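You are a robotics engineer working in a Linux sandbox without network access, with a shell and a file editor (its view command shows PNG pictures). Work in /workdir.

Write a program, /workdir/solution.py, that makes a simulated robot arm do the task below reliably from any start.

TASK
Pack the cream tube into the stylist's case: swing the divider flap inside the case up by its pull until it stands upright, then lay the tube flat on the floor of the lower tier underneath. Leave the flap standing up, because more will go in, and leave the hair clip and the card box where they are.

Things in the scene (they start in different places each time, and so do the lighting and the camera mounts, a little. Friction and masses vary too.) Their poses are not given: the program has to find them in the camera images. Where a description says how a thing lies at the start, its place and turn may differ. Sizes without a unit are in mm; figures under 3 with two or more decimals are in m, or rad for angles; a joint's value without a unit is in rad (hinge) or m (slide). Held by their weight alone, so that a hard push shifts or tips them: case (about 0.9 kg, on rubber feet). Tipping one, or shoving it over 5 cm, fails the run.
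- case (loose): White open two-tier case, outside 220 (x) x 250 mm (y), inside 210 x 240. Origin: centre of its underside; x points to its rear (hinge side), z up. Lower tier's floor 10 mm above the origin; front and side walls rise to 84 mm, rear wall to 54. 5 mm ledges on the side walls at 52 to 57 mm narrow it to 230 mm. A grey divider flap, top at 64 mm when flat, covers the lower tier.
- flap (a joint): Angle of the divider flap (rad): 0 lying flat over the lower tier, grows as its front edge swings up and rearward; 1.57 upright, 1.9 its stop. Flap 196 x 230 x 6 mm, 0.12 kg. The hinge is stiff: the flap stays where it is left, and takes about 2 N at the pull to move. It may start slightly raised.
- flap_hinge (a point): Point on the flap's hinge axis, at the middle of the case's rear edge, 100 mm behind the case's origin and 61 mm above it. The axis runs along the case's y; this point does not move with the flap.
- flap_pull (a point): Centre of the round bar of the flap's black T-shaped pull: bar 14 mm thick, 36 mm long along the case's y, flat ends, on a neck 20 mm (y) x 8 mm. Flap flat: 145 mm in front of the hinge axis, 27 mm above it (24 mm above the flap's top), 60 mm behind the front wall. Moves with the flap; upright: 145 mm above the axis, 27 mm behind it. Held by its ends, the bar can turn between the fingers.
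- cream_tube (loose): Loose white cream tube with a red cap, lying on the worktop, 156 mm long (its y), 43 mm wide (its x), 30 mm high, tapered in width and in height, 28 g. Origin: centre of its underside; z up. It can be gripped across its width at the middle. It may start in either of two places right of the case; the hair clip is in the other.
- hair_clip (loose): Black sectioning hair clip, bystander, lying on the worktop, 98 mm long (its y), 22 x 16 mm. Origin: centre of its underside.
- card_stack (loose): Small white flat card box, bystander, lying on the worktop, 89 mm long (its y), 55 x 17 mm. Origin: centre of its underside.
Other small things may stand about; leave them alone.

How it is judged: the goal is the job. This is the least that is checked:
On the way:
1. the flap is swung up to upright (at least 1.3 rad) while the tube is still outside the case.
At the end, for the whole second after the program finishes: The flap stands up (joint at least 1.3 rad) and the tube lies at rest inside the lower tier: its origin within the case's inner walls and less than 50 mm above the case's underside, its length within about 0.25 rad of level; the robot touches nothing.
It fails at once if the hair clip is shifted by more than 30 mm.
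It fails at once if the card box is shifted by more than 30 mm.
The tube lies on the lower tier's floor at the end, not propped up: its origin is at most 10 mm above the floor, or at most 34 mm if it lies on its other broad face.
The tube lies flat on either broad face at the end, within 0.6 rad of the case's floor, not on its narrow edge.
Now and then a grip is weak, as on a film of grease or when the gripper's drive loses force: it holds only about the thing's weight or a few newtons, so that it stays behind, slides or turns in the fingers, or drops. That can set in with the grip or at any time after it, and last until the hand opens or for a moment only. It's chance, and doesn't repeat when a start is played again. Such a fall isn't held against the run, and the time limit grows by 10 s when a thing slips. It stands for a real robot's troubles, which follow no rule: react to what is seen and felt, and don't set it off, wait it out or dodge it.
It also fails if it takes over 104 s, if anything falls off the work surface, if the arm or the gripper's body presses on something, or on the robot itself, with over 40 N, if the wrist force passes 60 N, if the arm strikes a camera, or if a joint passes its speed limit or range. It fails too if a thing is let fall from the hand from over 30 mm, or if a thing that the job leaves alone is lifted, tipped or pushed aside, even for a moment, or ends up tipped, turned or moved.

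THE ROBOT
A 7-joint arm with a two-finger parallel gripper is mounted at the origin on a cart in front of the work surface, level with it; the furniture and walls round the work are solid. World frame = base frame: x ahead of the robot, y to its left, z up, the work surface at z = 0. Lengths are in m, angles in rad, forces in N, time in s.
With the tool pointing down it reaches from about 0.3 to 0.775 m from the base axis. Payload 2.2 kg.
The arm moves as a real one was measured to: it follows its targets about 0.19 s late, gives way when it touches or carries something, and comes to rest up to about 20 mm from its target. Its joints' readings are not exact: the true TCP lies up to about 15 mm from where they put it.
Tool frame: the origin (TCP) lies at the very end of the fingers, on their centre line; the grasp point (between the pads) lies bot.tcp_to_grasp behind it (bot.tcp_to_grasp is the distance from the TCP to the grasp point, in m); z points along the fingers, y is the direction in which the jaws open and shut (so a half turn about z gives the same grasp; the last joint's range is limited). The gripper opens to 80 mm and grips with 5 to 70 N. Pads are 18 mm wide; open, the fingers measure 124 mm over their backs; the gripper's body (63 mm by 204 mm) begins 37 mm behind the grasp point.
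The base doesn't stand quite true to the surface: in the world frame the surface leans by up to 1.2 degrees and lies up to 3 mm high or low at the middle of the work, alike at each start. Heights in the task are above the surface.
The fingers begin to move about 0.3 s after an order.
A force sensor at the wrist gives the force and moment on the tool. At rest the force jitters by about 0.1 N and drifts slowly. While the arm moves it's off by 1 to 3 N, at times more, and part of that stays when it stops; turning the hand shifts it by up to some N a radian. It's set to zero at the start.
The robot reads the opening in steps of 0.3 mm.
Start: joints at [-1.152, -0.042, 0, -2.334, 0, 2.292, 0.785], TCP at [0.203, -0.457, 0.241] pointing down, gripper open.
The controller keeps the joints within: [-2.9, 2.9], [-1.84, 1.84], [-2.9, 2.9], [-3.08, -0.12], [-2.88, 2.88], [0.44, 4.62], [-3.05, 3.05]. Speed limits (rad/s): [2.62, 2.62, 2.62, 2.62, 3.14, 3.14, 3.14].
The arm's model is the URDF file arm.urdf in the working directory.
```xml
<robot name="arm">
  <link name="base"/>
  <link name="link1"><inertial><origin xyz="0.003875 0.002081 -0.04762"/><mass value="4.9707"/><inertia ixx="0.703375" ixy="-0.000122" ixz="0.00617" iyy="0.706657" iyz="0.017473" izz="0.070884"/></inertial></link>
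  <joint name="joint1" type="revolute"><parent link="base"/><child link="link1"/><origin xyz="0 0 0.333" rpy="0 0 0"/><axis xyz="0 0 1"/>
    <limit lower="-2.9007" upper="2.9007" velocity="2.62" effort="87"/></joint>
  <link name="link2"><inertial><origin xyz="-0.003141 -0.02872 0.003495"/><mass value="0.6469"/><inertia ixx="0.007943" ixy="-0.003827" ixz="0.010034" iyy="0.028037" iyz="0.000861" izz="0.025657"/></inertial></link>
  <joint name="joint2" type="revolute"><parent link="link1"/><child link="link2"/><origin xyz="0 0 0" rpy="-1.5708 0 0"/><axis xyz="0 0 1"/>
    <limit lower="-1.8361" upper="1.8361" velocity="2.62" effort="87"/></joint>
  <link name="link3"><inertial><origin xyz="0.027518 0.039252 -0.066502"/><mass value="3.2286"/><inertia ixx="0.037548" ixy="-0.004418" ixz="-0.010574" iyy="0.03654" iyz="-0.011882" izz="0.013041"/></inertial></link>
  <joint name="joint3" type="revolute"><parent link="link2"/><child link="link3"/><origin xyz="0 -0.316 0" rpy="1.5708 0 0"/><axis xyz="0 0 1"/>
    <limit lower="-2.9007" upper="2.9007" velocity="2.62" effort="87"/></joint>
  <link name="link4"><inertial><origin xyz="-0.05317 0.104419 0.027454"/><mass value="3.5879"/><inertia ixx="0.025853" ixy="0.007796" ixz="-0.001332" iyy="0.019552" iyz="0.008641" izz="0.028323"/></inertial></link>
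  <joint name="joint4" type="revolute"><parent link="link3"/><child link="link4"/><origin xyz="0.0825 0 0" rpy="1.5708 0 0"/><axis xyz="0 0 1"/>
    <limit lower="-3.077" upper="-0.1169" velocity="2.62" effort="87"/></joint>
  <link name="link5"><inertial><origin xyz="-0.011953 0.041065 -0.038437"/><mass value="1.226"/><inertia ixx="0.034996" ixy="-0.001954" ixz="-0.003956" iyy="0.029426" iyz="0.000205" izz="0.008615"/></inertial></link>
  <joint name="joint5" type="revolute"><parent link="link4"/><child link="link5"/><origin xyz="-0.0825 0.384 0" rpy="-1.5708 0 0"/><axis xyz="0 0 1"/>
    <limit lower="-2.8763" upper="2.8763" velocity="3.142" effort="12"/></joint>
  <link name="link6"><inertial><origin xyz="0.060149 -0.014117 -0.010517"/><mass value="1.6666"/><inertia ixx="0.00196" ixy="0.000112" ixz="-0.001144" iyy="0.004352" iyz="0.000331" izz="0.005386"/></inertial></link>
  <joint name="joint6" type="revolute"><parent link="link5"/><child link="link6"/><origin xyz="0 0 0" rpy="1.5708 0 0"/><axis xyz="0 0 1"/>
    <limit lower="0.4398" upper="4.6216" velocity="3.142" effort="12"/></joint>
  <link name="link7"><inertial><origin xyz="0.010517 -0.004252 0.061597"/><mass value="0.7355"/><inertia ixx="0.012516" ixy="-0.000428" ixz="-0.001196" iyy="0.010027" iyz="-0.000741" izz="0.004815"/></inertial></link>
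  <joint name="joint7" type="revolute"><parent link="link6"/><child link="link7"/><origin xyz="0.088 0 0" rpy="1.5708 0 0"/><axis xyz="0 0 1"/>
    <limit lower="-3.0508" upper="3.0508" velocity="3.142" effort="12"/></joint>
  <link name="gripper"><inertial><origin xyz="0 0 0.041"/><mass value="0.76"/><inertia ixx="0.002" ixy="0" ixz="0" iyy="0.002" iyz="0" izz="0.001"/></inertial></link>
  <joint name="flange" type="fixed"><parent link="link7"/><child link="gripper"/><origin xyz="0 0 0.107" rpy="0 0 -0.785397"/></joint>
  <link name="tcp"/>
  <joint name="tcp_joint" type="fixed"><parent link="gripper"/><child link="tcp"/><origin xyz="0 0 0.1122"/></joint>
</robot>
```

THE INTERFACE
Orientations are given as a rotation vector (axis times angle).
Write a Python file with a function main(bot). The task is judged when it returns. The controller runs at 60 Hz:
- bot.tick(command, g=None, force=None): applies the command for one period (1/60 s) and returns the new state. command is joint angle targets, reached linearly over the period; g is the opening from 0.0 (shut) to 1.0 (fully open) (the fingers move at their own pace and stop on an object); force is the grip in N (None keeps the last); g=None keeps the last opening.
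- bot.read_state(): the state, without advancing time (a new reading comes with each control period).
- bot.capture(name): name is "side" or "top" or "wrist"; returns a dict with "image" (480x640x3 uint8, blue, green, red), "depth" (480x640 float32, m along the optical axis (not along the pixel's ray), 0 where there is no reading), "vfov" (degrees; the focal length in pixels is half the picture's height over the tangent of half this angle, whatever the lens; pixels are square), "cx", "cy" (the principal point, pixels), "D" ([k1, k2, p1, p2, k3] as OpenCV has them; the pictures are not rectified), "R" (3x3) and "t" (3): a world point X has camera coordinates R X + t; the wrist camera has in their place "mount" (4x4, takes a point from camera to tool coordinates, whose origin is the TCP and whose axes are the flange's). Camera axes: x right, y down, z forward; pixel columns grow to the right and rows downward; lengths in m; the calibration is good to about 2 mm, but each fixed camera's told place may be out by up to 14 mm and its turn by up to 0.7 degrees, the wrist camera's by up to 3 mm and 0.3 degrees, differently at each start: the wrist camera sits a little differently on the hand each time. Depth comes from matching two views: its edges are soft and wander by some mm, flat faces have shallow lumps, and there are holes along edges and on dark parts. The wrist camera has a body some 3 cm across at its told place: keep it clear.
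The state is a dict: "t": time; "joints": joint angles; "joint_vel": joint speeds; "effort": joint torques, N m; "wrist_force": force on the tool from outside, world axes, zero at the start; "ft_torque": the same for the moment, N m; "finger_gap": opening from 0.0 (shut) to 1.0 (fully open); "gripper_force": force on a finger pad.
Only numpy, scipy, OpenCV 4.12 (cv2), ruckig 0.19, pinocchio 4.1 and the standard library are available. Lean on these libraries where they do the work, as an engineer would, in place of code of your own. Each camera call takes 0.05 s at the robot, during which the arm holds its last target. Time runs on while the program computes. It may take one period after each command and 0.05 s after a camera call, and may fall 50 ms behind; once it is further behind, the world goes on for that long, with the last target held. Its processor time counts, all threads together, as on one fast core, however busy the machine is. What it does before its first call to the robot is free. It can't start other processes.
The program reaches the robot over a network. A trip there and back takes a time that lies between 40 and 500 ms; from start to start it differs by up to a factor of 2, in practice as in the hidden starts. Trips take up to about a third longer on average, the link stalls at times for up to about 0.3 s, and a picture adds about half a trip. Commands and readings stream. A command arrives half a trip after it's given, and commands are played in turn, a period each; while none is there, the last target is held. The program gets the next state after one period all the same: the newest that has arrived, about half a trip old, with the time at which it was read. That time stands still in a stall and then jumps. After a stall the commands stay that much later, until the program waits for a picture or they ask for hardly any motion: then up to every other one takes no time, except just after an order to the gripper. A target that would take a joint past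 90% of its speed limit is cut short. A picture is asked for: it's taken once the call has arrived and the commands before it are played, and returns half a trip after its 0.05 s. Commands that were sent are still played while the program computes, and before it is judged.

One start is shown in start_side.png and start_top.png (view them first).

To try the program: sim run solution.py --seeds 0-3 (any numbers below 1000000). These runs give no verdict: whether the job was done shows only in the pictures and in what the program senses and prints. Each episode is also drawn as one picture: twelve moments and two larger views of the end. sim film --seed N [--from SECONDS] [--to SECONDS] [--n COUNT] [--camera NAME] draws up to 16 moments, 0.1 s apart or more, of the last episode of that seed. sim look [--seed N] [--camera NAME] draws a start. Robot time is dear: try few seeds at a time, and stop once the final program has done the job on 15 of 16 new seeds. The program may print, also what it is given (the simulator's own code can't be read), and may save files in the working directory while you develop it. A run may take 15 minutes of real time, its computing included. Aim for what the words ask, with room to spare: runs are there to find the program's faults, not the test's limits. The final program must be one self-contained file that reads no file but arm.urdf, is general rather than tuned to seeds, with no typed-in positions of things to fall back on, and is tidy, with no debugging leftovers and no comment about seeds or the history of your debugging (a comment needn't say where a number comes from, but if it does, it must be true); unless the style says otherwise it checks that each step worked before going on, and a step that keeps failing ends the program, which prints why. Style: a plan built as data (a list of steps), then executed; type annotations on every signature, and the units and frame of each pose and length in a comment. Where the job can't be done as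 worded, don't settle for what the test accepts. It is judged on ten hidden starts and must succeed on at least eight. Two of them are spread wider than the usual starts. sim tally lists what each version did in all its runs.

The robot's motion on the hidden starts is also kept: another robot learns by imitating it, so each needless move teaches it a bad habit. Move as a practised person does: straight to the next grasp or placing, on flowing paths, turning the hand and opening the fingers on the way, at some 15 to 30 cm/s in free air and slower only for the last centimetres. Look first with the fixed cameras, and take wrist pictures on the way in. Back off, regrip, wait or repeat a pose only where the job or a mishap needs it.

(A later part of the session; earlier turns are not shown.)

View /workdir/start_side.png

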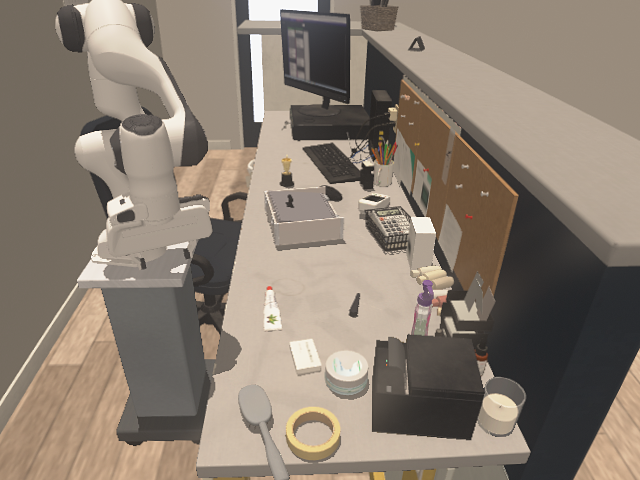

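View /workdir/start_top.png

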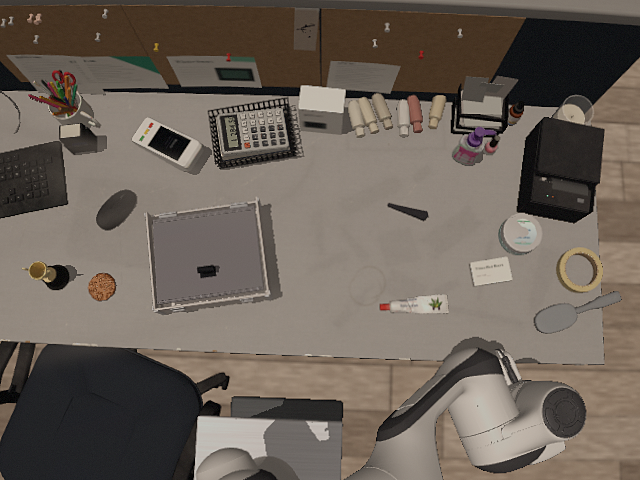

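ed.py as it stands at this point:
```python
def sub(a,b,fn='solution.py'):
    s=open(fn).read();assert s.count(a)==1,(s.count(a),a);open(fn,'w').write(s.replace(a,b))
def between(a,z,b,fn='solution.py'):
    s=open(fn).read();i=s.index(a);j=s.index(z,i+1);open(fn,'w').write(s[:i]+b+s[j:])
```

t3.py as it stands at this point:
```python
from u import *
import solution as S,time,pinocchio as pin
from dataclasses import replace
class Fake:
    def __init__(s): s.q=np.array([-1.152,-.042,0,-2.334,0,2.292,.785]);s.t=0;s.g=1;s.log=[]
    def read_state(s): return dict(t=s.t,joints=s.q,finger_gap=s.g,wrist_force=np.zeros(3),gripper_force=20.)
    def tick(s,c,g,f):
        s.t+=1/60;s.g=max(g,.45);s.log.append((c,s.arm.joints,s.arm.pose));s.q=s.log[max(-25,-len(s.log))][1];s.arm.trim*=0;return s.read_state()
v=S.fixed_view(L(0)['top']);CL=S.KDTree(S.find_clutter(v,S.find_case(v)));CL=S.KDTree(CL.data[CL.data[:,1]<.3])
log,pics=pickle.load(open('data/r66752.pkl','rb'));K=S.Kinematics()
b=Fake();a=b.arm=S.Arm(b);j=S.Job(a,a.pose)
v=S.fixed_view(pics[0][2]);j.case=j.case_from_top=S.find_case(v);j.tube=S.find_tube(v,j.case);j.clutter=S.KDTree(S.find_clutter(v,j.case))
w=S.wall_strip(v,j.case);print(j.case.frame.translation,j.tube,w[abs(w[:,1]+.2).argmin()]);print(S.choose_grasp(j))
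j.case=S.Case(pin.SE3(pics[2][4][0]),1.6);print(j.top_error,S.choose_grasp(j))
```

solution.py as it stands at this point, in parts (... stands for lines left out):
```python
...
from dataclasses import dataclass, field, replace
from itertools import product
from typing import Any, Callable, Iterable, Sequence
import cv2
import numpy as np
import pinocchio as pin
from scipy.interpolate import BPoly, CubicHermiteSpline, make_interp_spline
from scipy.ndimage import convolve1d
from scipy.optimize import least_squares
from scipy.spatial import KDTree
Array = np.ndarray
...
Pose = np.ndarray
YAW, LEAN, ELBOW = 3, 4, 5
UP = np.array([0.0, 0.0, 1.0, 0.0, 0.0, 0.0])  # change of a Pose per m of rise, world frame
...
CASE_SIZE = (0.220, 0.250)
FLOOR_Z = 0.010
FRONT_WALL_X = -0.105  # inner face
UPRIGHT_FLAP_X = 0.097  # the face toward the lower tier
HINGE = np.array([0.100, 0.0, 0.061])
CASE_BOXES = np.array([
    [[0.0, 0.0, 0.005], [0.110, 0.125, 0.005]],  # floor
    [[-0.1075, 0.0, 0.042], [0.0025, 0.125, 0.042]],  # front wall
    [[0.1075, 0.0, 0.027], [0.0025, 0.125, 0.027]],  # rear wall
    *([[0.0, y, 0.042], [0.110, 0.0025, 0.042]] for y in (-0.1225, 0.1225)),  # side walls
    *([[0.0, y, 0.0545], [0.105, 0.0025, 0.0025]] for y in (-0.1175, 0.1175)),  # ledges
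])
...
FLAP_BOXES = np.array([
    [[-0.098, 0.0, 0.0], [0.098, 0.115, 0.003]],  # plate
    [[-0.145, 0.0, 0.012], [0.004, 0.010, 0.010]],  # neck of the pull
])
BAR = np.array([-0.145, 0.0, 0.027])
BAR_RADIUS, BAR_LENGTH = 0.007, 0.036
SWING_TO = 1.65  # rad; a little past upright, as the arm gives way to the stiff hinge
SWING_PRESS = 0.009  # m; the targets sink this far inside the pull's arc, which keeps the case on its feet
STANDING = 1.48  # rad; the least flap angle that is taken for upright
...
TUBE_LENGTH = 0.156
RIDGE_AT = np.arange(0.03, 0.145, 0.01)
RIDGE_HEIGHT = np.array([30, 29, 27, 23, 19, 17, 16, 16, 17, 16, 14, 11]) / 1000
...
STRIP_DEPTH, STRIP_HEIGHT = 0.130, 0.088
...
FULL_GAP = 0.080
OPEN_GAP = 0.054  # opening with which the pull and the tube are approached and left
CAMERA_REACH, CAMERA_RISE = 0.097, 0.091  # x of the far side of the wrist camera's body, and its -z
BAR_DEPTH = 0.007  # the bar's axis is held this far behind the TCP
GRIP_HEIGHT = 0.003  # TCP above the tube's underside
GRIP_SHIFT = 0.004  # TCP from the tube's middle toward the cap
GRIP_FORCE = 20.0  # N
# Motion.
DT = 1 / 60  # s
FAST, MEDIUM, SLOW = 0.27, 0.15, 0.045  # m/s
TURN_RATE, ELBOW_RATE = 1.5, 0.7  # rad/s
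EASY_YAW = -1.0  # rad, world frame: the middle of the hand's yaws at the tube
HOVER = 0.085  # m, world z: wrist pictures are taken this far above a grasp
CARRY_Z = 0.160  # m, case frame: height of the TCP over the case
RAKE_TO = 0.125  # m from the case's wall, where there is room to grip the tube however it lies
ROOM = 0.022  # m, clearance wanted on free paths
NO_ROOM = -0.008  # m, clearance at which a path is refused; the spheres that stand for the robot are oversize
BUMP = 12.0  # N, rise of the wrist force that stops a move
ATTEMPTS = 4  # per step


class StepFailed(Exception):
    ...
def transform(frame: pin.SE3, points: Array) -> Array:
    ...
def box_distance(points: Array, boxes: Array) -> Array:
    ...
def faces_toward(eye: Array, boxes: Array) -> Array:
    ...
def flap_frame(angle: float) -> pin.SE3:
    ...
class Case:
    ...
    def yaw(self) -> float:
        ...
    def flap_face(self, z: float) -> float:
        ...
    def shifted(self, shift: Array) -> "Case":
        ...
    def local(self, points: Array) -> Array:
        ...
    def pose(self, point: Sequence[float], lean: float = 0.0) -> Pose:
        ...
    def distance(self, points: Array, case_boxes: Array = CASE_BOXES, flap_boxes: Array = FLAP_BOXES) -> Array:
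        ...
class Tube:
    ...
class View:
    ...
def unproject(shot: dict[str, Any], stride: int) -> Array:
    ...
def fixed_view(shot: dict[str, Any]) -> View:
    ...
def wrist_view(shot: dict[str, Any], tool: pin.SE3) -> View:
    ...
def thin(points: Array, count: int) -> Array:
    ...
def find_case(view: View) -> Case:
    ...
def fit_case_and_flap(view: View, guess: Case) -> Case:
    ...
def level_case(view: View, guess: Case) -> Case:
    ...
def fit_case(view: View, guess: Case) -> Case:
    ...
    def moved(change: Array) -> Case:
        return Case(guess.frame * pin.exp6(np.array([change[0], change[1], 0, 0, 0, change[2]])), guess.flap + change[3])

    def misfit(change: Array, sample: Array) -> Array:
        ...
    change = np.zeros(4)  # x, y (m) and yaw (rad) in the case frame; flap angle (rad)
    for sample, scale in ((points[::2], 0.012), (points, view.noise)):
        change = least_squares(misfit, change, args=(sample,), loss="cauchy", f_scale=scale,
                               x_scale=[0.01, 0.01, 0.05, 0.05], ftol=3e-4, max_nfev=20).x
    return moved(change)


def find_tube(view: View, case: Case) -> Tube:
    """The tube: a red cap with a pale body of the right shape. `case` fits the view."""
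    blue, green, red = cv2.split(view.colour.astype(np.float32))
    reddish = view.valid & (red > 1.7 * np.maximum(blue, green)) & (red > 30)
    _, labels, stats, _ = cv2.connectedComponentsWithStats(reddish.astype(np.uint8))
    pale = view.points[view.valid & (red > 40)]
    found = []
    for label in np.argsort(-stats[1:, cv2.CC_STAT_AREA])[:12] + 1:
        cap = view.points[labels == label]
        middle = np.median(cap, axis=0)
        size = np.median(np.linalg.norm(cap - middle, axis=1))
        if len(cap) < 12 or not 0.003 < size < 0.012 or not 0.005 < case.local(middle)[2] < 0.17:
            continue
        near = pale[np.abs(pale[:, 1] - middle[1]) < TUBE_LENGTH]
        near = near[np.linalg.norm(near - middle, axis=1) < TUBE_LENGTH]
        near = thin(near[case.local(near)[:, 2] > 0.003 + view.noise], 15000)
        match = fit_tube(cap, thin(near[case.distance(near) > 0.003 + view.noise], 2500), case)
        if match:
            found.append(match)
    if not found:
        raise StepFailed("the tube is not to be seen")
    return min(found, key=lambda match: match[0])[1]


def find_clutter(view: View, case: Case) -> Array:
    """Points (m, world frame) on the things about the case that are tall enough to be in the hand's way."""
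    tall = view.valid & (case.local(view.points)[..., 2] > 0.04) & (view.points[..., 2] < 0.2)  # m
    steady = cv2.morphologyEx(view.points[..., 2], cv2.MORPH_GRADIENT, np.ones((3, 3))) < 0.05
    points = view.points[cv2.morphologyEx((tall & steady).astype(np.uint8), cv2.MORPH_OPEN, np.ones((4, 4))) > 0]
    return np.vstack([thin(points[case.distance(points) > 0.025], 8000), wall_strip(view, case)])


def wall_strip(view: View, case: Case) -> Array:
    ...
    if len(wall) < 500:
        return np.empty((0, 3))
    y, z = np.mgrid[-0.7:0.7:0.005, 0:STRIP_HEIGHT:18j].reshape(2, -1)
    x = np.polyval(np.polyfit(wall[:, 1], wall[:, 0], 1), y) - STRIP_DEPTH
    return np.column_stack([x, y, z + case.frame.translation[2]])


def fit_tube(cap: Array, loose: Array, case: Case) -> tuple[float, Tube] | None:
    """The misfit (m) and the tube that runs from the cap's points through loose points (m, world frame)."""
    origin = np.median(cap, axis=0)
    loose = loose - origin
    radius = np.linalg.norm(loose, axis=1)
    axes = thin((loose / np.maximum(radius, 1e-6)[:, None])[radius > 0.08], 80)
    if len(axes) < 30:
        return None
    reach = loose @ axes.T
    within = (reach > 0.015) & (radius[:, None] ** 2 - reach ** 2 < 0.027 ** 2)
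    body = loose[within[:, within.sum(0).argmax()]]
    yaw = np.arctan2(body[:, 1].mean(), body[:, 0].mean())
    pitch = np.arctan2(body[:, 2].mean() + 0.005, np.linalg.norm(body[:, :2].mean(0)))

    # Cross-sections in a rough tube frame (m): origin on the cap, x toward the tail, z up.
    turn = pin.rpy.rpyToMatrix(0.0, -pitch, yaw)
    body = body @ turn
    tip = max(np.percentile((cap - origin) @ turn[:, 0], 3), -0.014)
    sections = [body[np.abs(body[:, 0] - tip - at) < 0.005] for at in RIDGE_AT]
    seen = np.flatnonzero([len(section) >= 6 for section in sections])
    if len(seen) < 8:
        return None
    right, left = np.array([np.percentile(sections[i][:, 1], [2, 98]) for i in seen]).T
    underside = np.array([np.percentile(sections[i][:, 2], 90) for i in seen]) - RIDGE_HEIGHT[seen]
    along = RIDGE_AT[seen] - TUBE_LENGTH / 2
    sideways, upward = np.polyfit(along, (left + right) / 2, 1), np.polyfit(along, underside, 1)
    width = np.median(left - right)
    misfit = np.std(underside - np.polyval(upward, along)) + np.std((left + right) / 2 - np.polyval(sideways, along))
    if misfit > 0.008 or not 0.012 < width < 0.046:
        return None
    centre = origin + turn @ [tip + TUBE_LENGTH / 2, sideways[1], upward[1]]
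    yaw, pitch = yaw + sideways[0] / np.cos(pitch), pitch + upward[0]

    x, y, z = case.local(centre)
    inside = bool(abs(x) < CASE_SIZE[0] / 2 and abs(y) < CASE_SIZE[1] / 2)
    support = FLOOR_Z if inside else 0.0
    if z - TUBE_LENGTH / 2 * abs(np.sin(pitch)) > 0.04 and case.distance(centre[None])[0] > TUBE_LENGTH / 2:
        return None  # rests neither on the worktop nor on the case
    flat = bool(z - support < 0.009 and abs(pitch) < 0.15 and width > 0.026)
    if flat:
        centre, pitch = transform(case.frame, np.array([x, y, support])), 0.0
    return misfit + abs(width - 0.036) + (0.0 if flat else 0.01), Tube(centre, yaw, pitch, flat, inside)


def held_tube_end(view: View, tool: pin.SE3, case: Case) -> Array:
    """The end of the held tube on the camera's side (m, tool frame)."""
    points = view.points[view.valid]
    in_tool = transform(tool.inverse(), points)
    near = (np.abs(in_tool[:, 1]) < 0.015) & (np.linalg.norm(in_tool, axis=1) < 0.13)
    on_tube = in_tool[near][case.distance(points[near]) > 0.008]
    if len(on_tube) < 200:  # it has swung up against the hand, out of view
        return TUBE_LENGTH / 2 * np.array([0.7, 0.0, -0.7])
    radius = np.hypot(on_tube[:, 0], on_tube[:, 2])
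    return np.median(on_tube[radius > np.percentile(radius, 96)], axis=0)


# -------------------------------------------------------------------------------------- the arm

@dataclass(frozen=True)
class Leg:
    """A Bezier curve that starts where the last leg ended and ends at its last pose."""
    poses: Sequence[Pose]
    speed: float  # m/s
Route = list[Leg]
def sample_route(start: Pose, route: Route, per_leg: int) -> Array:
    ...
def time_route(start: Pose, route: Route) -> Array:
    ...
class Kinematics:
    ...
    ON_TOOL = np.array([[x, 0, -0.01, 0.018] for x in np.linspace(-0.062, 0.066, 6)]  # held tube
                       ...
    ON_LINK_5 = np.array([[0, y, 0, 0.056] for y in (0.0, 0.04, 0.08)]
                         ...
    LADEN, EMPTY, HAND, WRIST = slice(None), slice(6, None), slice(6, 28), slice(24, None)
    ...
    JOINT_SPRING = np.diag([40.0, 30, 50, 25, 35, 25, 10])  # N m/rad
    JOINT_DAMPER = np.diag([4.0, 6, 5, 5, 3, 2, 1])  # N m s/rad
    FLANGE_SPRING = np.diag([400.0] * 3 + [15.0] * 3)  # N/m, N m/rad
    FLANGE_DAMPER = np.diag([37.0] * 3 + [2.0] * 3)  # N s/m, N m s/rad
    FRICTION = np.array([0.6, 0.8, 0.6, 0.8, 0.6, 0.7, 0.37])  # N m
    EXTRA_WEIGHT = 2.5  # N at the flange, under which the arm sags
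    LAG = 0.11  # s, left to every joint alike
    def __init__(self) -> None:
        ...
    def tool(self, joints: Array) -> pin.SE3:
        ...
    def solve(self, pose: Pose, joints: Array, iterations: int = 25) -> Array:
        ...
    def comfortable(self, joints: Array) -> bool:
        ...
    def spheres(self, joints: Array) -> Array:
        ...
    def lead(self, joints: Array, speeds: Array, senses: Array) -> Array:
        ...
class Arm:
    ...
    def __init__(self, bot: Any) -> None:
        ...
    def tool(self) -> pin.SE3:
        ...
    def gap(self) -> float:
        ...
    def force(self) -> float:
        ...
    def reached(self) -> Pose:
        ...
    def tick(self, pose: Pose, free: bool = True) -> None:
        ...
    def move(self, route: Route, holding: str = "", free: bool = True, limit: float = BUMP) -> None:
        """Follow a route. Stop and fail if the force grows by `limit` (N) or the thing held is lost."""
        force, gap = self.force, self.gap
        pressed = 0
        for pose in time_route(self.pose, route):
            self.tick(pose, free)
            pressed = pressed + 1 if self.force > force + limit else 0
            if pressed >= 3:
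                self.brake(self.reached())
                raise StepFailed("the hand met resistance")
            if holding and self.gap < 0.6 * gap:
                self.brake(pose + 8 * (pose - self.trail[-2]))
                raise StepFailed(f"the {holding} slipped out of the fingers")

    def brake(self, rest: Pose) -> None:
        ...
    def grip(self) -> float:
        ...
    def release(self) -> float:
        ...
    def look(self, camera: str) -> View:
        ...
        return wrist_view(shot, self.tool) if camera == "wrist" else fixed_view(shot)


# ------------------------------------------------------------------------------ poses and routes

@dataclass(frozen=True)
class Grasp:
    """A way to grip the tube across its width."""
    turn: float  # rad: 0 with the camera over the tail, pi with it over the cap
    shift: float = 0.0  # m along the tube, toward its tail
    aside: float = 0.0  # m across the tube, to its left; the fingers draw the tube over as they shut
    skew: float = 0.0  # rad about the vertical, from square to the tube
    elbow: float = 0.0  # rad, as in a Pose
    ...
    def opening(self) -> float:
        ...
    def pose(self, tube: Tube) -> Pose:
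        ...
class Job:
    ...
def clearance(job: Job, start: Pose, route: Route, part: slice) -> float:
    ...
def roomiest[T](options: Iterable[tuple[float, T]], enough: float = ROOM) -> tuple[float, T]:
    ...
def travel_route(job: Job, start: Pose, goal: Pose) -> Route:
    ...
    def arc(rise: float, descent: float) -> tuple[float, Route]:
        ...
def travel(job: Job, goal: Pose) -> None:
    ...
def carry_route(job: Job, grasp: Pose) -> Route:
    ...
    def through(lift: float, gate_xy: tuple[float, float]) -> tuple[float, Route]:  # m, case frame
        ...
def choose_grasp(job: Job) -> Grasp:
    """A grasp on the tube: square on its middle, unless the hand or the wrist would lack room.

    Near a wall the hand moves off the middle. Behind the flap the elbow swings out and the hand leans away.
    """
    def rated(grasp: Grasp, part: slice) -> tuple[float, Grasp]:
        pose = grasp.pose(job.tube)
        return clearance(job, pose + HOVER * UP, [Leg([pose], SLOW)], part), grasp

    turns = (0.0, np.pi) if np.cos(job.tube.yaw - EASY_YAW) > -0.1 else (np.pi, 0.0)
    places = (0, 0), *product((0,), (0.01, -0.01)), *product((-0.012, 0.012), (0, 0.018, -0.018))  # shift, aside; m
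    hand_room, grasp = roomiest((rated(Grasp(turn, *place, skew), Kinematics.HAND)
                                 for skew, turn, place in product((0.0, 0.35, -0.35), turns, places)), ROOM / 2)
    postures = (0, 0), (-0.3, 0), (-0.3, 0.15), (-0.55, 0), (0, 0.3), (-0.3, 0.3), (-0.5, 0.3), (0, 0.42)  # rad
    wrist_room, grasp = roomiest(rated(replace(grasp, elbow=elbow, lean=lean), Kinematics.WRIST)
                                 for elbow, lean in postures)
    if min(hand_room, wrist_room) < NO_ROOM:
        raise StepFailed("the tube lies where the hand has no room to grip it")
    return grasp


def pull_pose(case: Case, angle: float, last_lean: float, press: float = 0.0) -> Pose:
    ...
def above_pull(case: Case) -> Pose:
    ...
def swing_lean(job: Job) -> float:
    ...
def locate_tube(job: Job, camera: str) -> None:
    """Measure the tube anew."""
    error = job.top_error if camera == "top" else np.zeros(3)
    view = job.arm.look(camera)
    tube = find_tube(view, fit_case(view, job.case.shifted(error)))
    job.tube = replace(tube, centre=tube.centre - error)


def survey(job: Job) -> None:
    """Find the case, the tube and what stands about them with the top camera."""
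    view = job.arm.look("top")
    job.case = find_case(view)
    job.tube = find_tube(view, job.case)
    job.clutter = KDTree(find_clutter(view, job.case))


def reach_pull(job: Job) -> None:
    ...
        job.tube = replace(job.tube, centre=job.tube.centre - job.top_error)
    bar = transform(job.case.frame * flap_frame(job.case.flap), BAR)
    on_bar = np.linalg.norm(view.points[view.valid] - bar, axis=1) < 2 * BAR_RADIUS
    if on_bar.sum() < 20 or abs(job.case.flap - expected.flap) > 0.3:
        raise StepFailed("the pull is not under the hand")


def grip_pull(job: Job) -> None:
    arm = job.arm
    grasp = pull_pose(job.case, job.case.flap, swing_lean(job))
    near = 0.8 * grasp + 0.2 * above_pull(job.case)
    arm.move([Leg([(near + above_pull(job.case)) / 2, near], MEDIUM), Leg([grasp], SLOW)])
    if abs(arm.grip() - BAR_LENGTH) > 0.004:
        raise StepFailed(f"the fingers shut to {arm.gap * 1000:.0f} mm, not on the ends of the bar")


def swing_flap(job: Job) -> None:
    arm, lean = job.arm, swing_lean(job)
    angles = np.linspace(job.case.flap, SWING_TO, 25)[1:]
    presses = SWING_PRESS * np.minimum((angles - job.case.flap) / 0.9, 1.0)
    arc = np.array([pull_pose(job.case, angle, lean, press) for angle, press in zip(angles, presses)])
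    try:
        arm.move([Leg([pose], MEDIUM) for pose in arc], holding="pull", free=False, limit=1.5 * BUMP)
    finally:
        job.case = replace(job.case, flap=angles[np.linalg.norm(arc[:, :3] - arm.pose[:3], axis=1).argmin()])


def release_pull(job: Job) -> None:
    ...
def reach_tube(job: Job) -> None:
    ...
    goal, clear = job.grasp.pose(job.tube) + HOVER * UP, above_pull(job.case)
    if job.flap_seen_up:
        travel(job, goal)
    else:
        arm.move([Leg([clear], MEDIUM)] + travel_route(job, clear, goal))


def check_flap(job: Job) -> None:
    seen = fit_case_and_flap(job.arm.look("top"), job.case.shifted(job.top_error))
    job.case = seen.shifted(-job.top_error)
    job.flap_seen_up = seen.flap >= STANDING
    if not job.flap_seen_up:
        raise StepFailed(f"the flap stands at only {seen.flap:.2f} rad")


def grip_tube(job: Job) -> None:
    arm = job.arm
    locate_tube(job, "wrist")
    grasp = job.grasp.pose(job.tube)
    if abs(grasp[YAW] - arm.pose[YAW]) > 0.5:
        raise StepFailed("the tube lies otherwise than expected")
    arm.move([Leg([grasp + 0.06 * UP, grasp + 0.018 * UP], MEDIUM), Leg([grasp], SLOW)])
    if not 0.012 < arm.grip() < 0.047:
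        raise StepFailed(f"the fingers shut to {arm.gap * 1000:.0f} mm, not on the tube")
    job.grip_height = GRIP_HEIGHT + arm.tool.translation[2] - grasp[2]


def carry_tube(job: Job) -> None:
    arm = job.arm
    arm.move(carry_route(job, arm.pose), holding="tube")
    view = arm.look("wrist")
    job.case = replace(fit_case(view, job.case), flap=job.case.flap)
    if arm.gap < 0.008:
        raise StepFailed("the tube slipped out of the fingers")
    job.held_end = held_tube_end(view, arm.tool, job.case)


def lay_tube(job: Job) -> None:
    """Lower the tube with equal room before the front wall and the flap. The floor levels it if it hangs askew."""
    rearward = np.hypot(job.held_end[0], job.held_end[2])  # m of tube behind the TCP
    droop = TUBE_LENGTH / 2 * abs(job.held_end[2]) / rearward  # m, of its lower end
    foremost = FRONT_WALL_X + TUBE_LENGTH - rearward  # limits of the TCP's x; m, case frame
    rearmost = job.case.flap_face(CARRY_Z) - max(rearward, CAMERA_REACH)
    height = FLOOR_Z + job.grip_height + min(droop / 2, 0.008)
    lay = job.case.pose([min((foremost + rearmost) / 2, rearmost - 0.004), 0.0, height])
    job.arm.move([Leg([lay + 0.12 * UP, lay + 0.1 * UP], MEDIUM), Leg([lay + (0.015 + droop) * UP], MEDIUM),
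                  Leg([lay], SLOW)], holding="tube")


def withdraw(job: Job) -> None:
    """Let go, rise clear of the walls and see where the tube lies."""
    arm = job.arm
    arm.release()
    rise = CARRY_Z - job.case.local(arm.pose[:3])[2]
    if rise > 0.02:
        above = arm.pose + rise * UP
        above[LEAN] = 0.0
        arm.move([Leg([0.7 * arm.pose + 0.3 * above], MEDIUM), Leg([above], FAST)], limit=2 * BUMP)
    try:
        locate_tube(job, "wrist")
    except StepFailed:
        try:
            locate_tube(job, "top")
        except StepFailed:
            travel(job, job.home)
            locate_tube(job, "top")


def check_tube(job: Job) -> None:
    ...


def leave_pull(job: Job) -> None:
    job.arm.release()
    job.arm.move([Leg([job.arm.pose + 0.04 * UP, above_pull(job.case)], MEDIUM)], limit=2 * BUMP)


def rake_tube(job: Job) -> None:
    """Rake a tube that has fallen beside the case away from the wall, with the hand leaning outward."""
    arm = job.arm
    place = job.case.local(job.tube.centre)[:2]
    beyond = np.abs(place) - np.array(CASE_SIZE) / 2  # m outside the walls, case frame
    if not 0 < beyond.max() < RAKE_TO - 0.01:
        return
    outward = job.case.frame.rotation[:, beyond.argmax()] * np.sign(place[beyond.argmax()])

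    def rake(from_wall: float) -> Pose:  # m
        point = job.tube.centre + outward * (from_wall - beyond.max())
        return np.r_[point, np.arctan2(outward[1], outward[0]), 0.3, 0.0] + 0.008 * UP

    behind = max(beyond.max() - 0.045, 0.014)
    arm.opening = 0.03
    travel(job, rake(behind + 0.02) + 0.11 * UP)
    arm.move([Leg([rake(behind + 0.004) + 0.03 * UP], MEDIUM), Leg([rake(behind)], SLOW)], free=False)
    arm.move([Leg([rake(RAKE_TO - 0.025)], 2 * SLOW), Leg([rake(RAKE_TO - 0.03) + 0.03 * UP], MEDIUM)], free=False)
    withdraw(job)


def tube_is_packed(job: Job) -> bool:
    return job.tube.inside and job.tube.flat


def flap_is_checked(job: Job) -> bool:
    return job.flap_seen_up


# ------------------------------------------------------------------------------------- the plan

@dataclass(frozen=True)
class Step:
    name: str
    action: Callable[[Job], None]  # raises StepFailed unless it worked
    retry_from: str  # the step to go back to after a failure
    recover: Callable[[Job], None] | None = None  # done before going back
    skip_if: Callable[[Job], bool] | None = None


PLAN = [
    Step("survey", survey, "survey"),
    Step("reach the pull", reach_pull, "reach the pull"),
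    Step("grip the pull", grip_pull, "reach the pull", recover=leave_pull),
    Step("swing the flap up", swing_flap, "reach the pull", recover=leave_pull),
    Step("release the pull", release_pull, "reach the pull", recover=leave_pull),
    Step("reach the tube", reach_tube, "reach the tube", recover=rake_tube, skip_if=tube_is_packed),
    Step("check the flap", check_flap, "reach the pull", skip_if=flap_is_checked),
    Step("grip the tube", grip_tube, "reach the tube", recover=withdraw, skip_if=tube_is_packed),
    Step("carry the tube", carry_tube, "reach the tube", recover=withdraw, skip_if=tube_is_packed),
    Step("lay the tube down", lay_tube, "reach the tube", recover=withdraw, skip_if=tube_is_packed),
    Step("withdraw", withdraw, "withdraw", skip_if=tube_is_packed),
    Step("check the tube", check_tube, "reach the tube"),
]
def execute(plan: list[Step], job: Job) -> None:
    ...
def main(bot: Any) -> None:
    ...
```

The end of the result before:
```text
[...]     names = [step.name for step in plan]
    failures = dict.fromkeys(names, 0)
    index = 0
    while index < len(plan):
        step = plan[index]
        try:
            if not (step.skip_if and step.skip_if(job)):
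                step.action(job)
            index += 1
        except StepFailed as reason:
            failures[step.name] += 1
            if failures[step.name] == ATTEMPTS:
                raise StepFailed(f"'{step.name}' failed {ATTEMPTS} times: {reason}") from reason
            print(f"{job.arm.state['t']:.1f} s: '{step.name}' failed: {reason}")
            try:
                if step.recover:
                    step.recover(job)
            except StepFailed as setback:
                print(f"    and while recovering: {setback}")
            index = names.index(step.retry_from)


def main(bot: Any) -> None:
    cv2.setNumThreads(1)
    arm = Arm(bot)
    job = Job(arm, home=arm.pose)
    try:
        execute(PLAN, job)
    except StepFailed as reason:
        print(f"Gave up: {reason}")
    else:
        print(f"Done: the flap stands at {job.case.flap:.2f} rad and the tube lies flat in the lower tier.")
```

```bash
cd /workdir; python3 - <<'E'
from ed import *
between("def held_tube_end","# ------",'''def held_tube_end(view: View, tool: pin.SE3, case: Case) -> Array:
    """The end of the held tube on the camera's side (m, tool frame)."""
    in_tool = transform(tool.inverse(), view.points)
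    radius = np.linalg.norm(in_tool, axis=2)
    on_tube = view.valid & (np.abs(in_tool[..., 1]) < 0.015) & (radius < TUBE_LENGTH - 0.01)
    on_tube[on_tube] = case.distance(view.points[on_tube]) > 0.008
    if on_tube.sum() < 200:  # it has swung up against the hand, out of view
        return TUBE_LENGTH / 2 * np.array([0.7, 0.0, -0.7])
    end = np.median(in_tool[on_tube & (radius > np.percentile(radius[on_tube], 96))], axis=0)
    cut_off = on_tube[:2].sum() > 20  # by the picture's edge, so allow for more beyond it
    return 1.16 * end if cut_off else end


''')
s=open('solution.py').read();i=s.index("def find_clutter");j=s.index("def fit_tube");blk=s[i:j];s=s[:i]+s[j:];k=s.index("def find_tube");open('solution.py','w').write(s[:k]+blk+s[k:])
sub("        return Case(guess.frame * pin.exp6(np.array([change[0], change[1], 0, 0, 0, change[2]])), guess.flap + change[3])","        shift = pin.exp6(np.array([change[0], change[1], 0, 0, 0, change[2]]))\n        return Case(guess.frame * shift, guess.flap + change[3])")
sub('''    if not 0.012 < arm.grip() < 0.047:
''','''    arm.grip()
    if not tube_is_held(job):
''')
sub("    if arm.gap < 0.008:\n","    if not tube_is_held(job):\n")
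sub("    droop = TUBE_LENGTH / 2 * abs(job.held_end[2]) / rearward  # m, of its lower end\n","    droop = tube_droop(job)\n")
sub('''def survey(''','''def tube_droop(job: Job) -> float:
    """How far (m, world z) the lower end of the held tube hangs below a level tube's."""
    x, _, z = job.held_end
    return z if z > 0 else -z * (TUBE_LENGTH / np.hypot(x, z) - 1)


def survey(''')
sub('''def rake_tube''','''def after_carry_failure(job: Job) -> None:
    """Keep hold of the tube if it is still there; otherwise see where it went."""
    if not tube_is_held(job):
        withdraw(job)


def after_lay_failure(job: Job) -> None:
    """Let go only of a tube that is down on the case's floor."""
    drop = job.case.local(job.arm.tool.translation)[2] - FLOOR_Z - tube_droop(job)  # m
    if drop < 0.018 or not tube_is_held(job):
        withdraw(job)


def rake_tube''')
sub('''def flap_is_checked''','''def tube_is_held(job: Job) -> bool:
    return job.arm.opening == 0.0 and 0.012 < job.arm.gap < 0.047  # m


def tube_is_fetched(job: Job) -> bool:
    return tube_is_held(job) or tube_is_packed(job)


def flap_is_checked''')
sub("recover=rake_tube, skip_if=tube_is_packed","recover=rake_tube, skip_if=tube_is_fetched")
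sub('grip_tube, "reach the tube", recover=withdraw, skip_if=tube_is_packed','grip_tube, "reach the tube", recover=withdraw, skip_if=tube_is_fetched')
sub('carry_tube, "reach the tube", recover=withdraw','carry_tube, "reach the tube", recover=after_carry_failure')
sub('lay_tube, "reach the tube", recover=withdraw','lay_tube, "reach the tube", recover=after_lay_failure')
sub("self.gap < 0.6 * gap:","self.gap < 0.6 * gap:")
sub("def grip_pull(job: Job) -> None:\n",'def grip_pull(job: Job) -> None:\n    """Grip the bar by its ends, so that it can turn between the fingers."""\n')
sub("def swing_flap(job: Job) -> None:\n",'def swing_flap(job: Job) -> None:\n    """Take the pull along its arc about the hinge."""\n')
sub("def check_flap(job: Job) -> None:\n",'def check_flap(job: Job) -> None:\n    """With the arm aside over the tube, measure the flap\'s angle from above."""\n')
sub("def grip_tube(job: Job) -> None:\n",'def grip_tube(job: Job) -> None:\n    """Measure the tube with the wrist camera, come down and grip it."""\n')
sub("def carry_tube(job: Job) -> None:\n",'def carry_tube(job: Job) -> None:\n    """Bring the tube over the case, and measure there the case and how the tube sits in the fingers."""\n')
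sub("    places = (0, 0), *product((0,), (0.01, -0.01)), *product(","    places = (0, 0), (0, 0.01), (0, -0.01), *product(")
sub("behind = max(beyond.max() - 0.045, 0.014)","behind = max(beyond.max() - 0.045, 0.014)  # m from the wall")
sub("    rise = CARRY_Z - job.case.local(arm.pose[:3])[2]","    rise = CARRY_Z - job.case.local(arm.pose[:3])[2]  # m")
sub("min(droop / 2, 0.008)","min(droop / 2, 0.008)  # m, case frame")
E
sim run solution.py --seeds 1000-1007
```

```text
seed 1000: ran (23.87 s, 0.31 s of it while the program computed)
  peaks (forces smoothed over 0.04 s; joint_speed as a share of its limit): {'wrist_N': 4.23, 'joint_speed': 0.46}
  printed:
    Done: the flap stands at 1.53 rad and the tube lies flat in the lower tier.
seed 1001: ran (24.05 s, 0.41 s of it while the program computed)
  peaks (forces smoothed over 0.04 s; joint_speed as a share of its limit): {'wrist_N': 4.38, 'joint_speed': 0.48}
  printed:
    Done: the flap stands at 1.57 rad and the tube lies flat in the lower tier.
seed 1002: ran (23.89 s, 0.45 s of it while the program computed)
  peaks (forces smoothed over 0.04 s; joint_speed as a share of its limit): {'wrist_N': 4.23, 'joint_speed': 0.4}
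  printed:
    Done: the flap stands at 1.56 rad and the tube lies flat in the lower tier.
seed 1003: ran (23.37 s, 0.41 s of it while the program computed)
  peaks (forces smoothed over 0.04 s; joint_speed as a share of its limit): {'wrist_N': 5.16, 'joint_speed': 0.47}
  printed:
    Done: the flap stands at 1.58 rad and the tube lies flat in the lower tier.
seed 1004: ran (24.59 s, 0.36 s of it while the program computed)
  peaks (forces smoothed over 0.04 s; joint_speed as a share of its limit): {'wrist_N': 4.95, 'joint_speed': 0.55}
  printed:
    Done: the flap stands at 1.56 rad and the tube lies flat in the lower tier.
seed 1005: ran (23.49 s, 0.35 s of it while the program computed)
  peaks (forces smoothed over 0.04 s; joint_speed as a share of its limit): {'wrist_N': 4.51, 'joint_speed': 0.38}
  printed:
    Done: the flap stands at 1.56 rad and the tube lies flat in the lower tier.
seed 1006: ran (23.74 s, 0.35 s of it while the program computed)
  peaks (forces smoothed over 0.04 s; joint_speed as a share of its limit): {'wrist_N': 4.21, 'joint_speed': 0.41}
  printed:
    Done: the flap stands at 1.56 rad and the tube lies flat in the lower tier.
seed 1007: ran (23.03 s, 0.31 s of it while the program computed)
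  peaks (forces smoothed over 0.04 s; joint_speed as a share of its limit): {'wrist_N': 4.28, 'joint_speed': 0.37}
  printed:
    Done: the flap stands at 1.56 rad and the tube lies flat in the lower tier.
seed 1000 drawn, picture: /workdir/pics/film_54_1000.png
seed 1001 drawn, picture: /workdir/pics/film_54_1001.png
seed 1002 drawn, picture: /workdir/pics/film_54_1002.png
seed 1003 drawn, picture: /workdir/pics/film_54_1003.png
seed 1004 drawn, picture: /workdir/pics/film_54_1004.png
seed 1005 drawn, picture: /workdir/pics/film_54_1005.png
seed 1006 drawn, picture: /workdir/pics/film_54_1006.png
seed 1007 drawn, picture: /workdir/pics/film_54_1007.png
8 run
```

```bash
cd /workdir; sim run solution.py --seeds 1008-1015 | grep -v -E "drawn|printed"; python3 - <<'E'
import cv2,glob,numpy as np
I=[cv2.imread(glob.glob(f'pics/film_*_{s}.png')[0]) for s in range(1000,1016)]
T=[cv2.resize(np.hstack([i[675:,:600],cv2.resize(i[775:1025,700:1120],(756,450))]),None,fx=.37,fy=.37,interpolation=cv2.INTER_AREA) for i in I]
cv2.imwrite('m.png',np.vstack([np.hstack(T[i:i+4]) for i in range(0,16,4)]))
T=[cv2.resize(np.hstack([i[70:200,100:220],i[520:650,1000:1120]]),None,fx=2,fy=2,interpolation=cv2.INTER_CUBIC) for i in I]
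cv2.imwrite('m2.png',np.vstack([np.hstack(T[i:i+4]) for i in range(0,16,4)]))
E
```

View /workdir/m.png

View /workdir/m2.png

```text
seed 1008: ran (23.8 s, 0.34 s of it while the program computed)
  peaks (forces smoothed over 0.04 s; joint_speed as a share of its limit): {'wrist_N': 4.82, 'joint_speed': 0.36}
    Done: the flap stands at 1.60 rad and the tube lies flat in the lower tier.
seed 1009: ran (24.92 s, 0.41 s of it while the program computed)
  peaks (forces smoothed over 0.04 s; joint_speed as a share of its limit): {'wrist_N': 4.28, 'joint_speed': 0.37}
    Done: the flap stands at 1.56 rad and the tube lies flat in the lower tier.
seed 1010: ran (23.74 s, 0.38 s of it while the program computed)
  peaks (forces smoothed over 0.04 s; joint_speed as a share of its limit): {'wrist_N': 4.97, 'joint_speed': 0.38}
    Done: the flap stands at 1.57 rad and the tube lies flat in the lower tier.
seed 1011: ran (24.74 s, 0.35 s of it while the program computed)
  peaks (forces smoothed over 0.04 s; joint_speed as a share of its limit): {'wrist_N': 4.54, 'joint_speed': 0.35}
    Done: the flap stands at 1.56 rad and the tube lies flat in the lower tier.
seed 1012: ran (23.32 s, 0.36 s of it while the program computed)
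  peaks (forces smoothed over 0.04 s; joint_speed as a share of its limit): {'wrist_N': 4.25, 'joint_speed': 0.39}
    Done: the flap stands at 1.55 rad and the tube lies flat in the lower tier.
seed 1013: ran (25.38 s, 0.49 s of it while the program computed)
  peaks (forces smoothed over 0.04 s; joint_speed as a share of its limit): {'wrist_N': 4.69, 'joint_speed': 0.44}
    Done: the flap stands at 1.57 rad and the tube lies flat in the lower tier.
seed 1014: ran (25.02 s, 0.41 s of it while the program computed)
  peaks (forces smoothed over 0.04 s; joint_speed as a share of its limit): {'wrist_N': 3.94, 'joint_speed': 0.45}
    Done: the flap stands at 1.55 rad and the tube lies flat in the lower tier.
seed 1015: ran (25.7 s, 0.41 s of it while the program computed)
  peaks (forces smoothed over 0.04 s; joint_speed as a share of its limit): {'wrist_N': 4.81, 'joint_speed': 0.4}
    Done: the flap stands at 1.56 rad and the tube lies flat in the lower tier.
8 run
```

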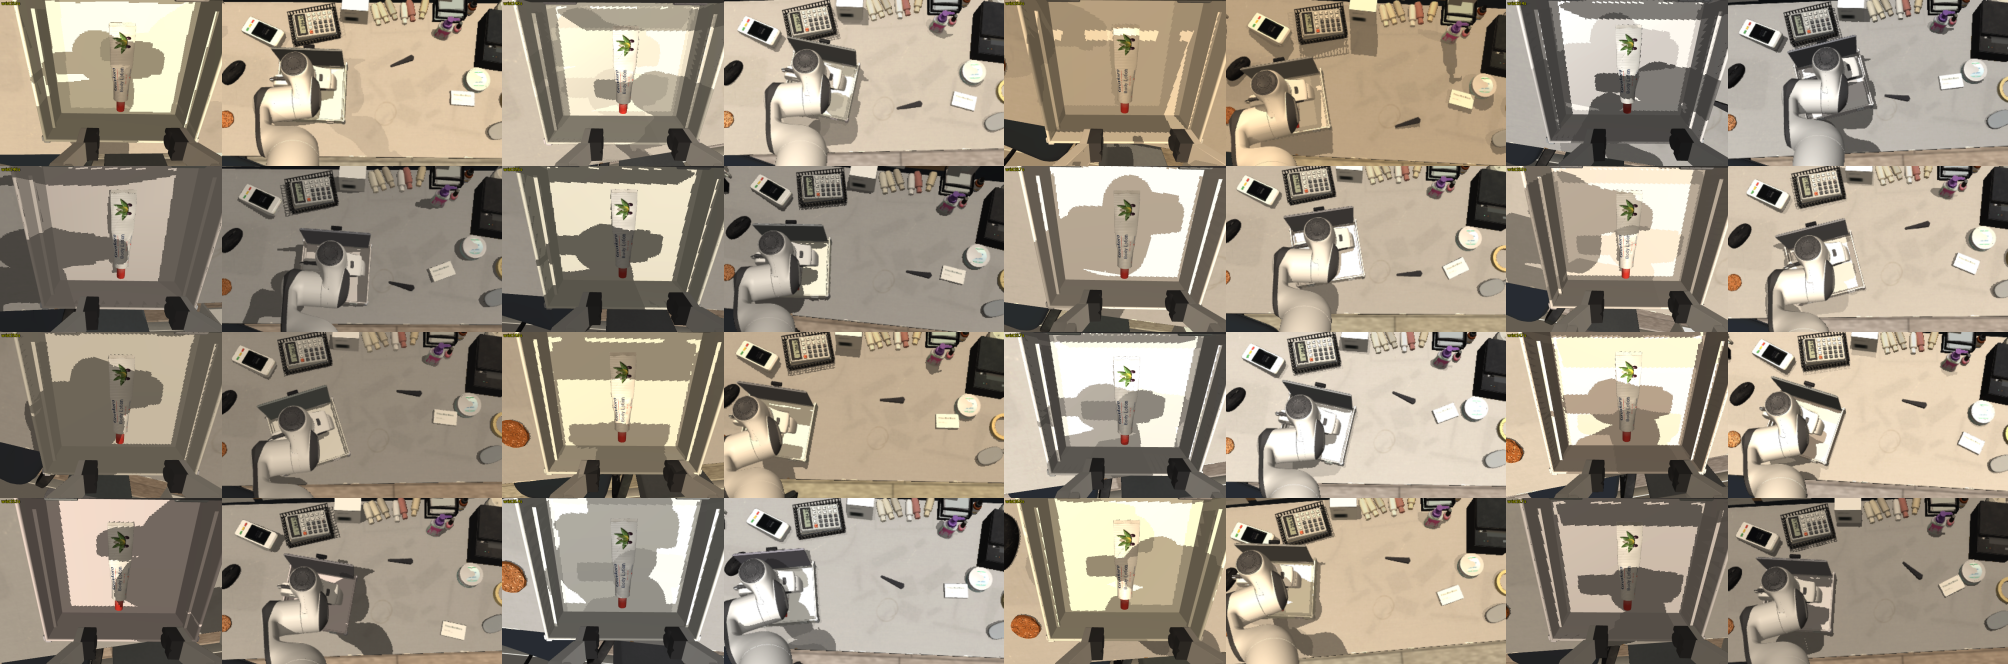

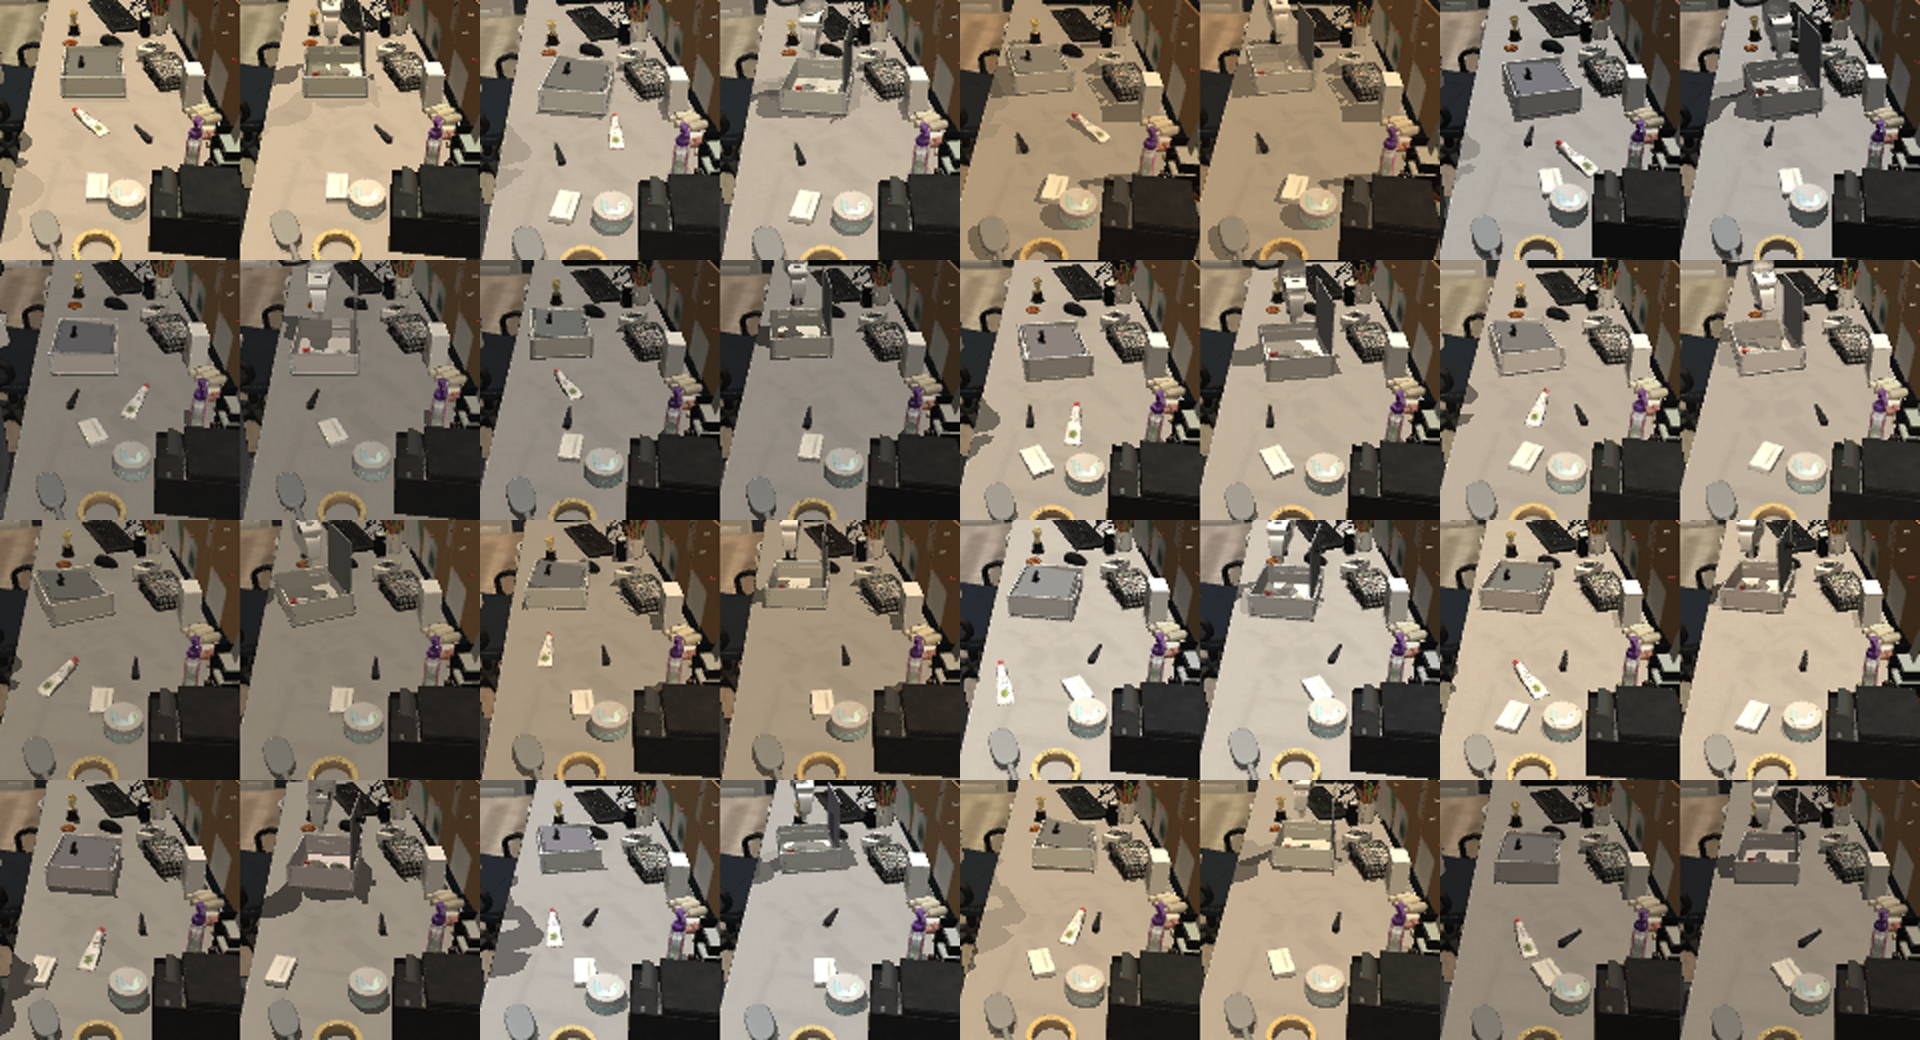

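```bash
cd /workdir; sed -n '1,/^v=/p' t2.py > t3.py; cat >> t3.py <<'E'
import ast
print('unannotated:',[n.name for n in ast.walk(ast.parse(open('solution.py').read())) if isinstance(n,ast.FunctionDef) and (n.returns is None or any(a.annotation is None and a.arg!='self' for a in n.args.args))])
for bad,held in (('carry the tube',1),('carry the tube',0),('lay the tube down',1),('lay the tube down',0)):
    b=Fake();a=b.arm=S.Arm(b);j=S.Job(a,a.pose);j.case=S.Case(pin.SE3.Identity(),1.56);j.tube=S.Tube(np.zeros(3),0,0,True,False);j.held_end=np.array([.082,0,0]);j.flap_seen_up=True;T=[]
    def wd(job): T.append('let go');a.opening=.054
    S.withdraw=wd
    def act(n):
        def f(job):
            T.append(n.split()[0])
            if n=='grip the tube': a.opening=0.;a.state['finger_gap']=.4
            if n==bad and T.count(n.split()[0])==1: a.state['finger_gap']=.4*held;raise S.StepFailed('test')
        return f
    S.execute([replace(s,action=act(s.name)) for s in S.PLAN[5:]],j);print('  held' if held else '  lost',T)
E
python3 t3.py; sim tally solution.py; mkdir -p dev; mv data looks *.log o.txt m.png m2.png $(ls *.py | grep -v solution.py) dev/; rm -rf __pycache__; ls
```

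```text
unannotated: []
0.0 s: 'carry the tube' failed: test
  held ['reach', 'grip', 'carry', 'carry', 'lay', 'withdraw', 'check']
0.0 s: 'carry the tube' failed: test
  lost ['reach', 'grip', 'carry', 'let go', 'reach', 'grip', 'carry', 'lay', 'withdraw', 'check']
0.0 s: 'lay the tube down' failed: test
  held ['reach', 'grip', 'carry', 'lay', 'carry', 'lay', 'withdraw', 'check']
0.0 s: 'lay the tube down' failed: test
  lost ['reach', 'grip', 'carry', 'lay', 'let go', 'reach', 'grip', 'carry', 'lay', 'withdraw', 'check']
version 1, grab.py: 12 runs, on seeds 0-11; peak wrist force 0 N, highest fall 0 mm, largest shift of a thing to be left alone 0 mm
version 2, exp1.py: 1 runs, on seeds 0; peak wrist force 2 N, highest fall 0 mm, largest shift of a thing to be left alone 0 mm
version 3, dbg.py: 1 runs, on seeds 0; peak wrist force 6 N, highest fall 0 mm, largest shift of a thing to be left alone 0 mm
version 4, dbg.py: 4 runs, on seeds 120,125,189,192; peak wrist force 9 N, highest fall 0 mm, largest shift of a thing to be left alone 0 mm
version 5, dbg.py: 4 runs, on seeds 106,120,151,189; peak wrist force 18 N, highest fall 2 mm, largest shift of a thing to be left alone 0 mm
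version 6, dbg.py: 4 runs, on seeds 5,120,125,158; peak wrist force 42 N, highest fall 2 mm, largest shift of a thing to be left alone 0 mm
version 7, dbgf.py: 8 runs, on seeds 1-4,6-9; peak wrist force 10 N, highest fall 100 mm, largest shift of a thing to be left alone 0 mm
version 8, dbgf.py: 4 runs, on seeds 1,6,10-11; peak wrist force 18 N, highest fall 109 mm, largest shift of a thing to be left alone 0 mm
version 9, dbg.py: 4 runs, on seeds 158,163,179,195; peak wrist force 5 N, highest fall 0 mm, largest shift of a thing to be left alone 0 mm
version 10, dbgf.py: 3 runs, on seeds 0,2,8; peak wrist force 9 N, highest fall 12 mm, largest shift of a thing to be left alone 0 mm
version 11, dbgf.py: 1 runs, on seeds 0; peak wrist force 5 N, highest fall 0 mm, largest shift of a thing to be left alone 0 mm
version 12, solution.py as it stands: 16 runs, on seeds 1000-1015; peak wrist force 5 N, highest fall 0 mm, largest shift of a thing to be left alone 0 mm
arm.urdf
dev
pics
solution.py
start_side.png
start_top.png
```

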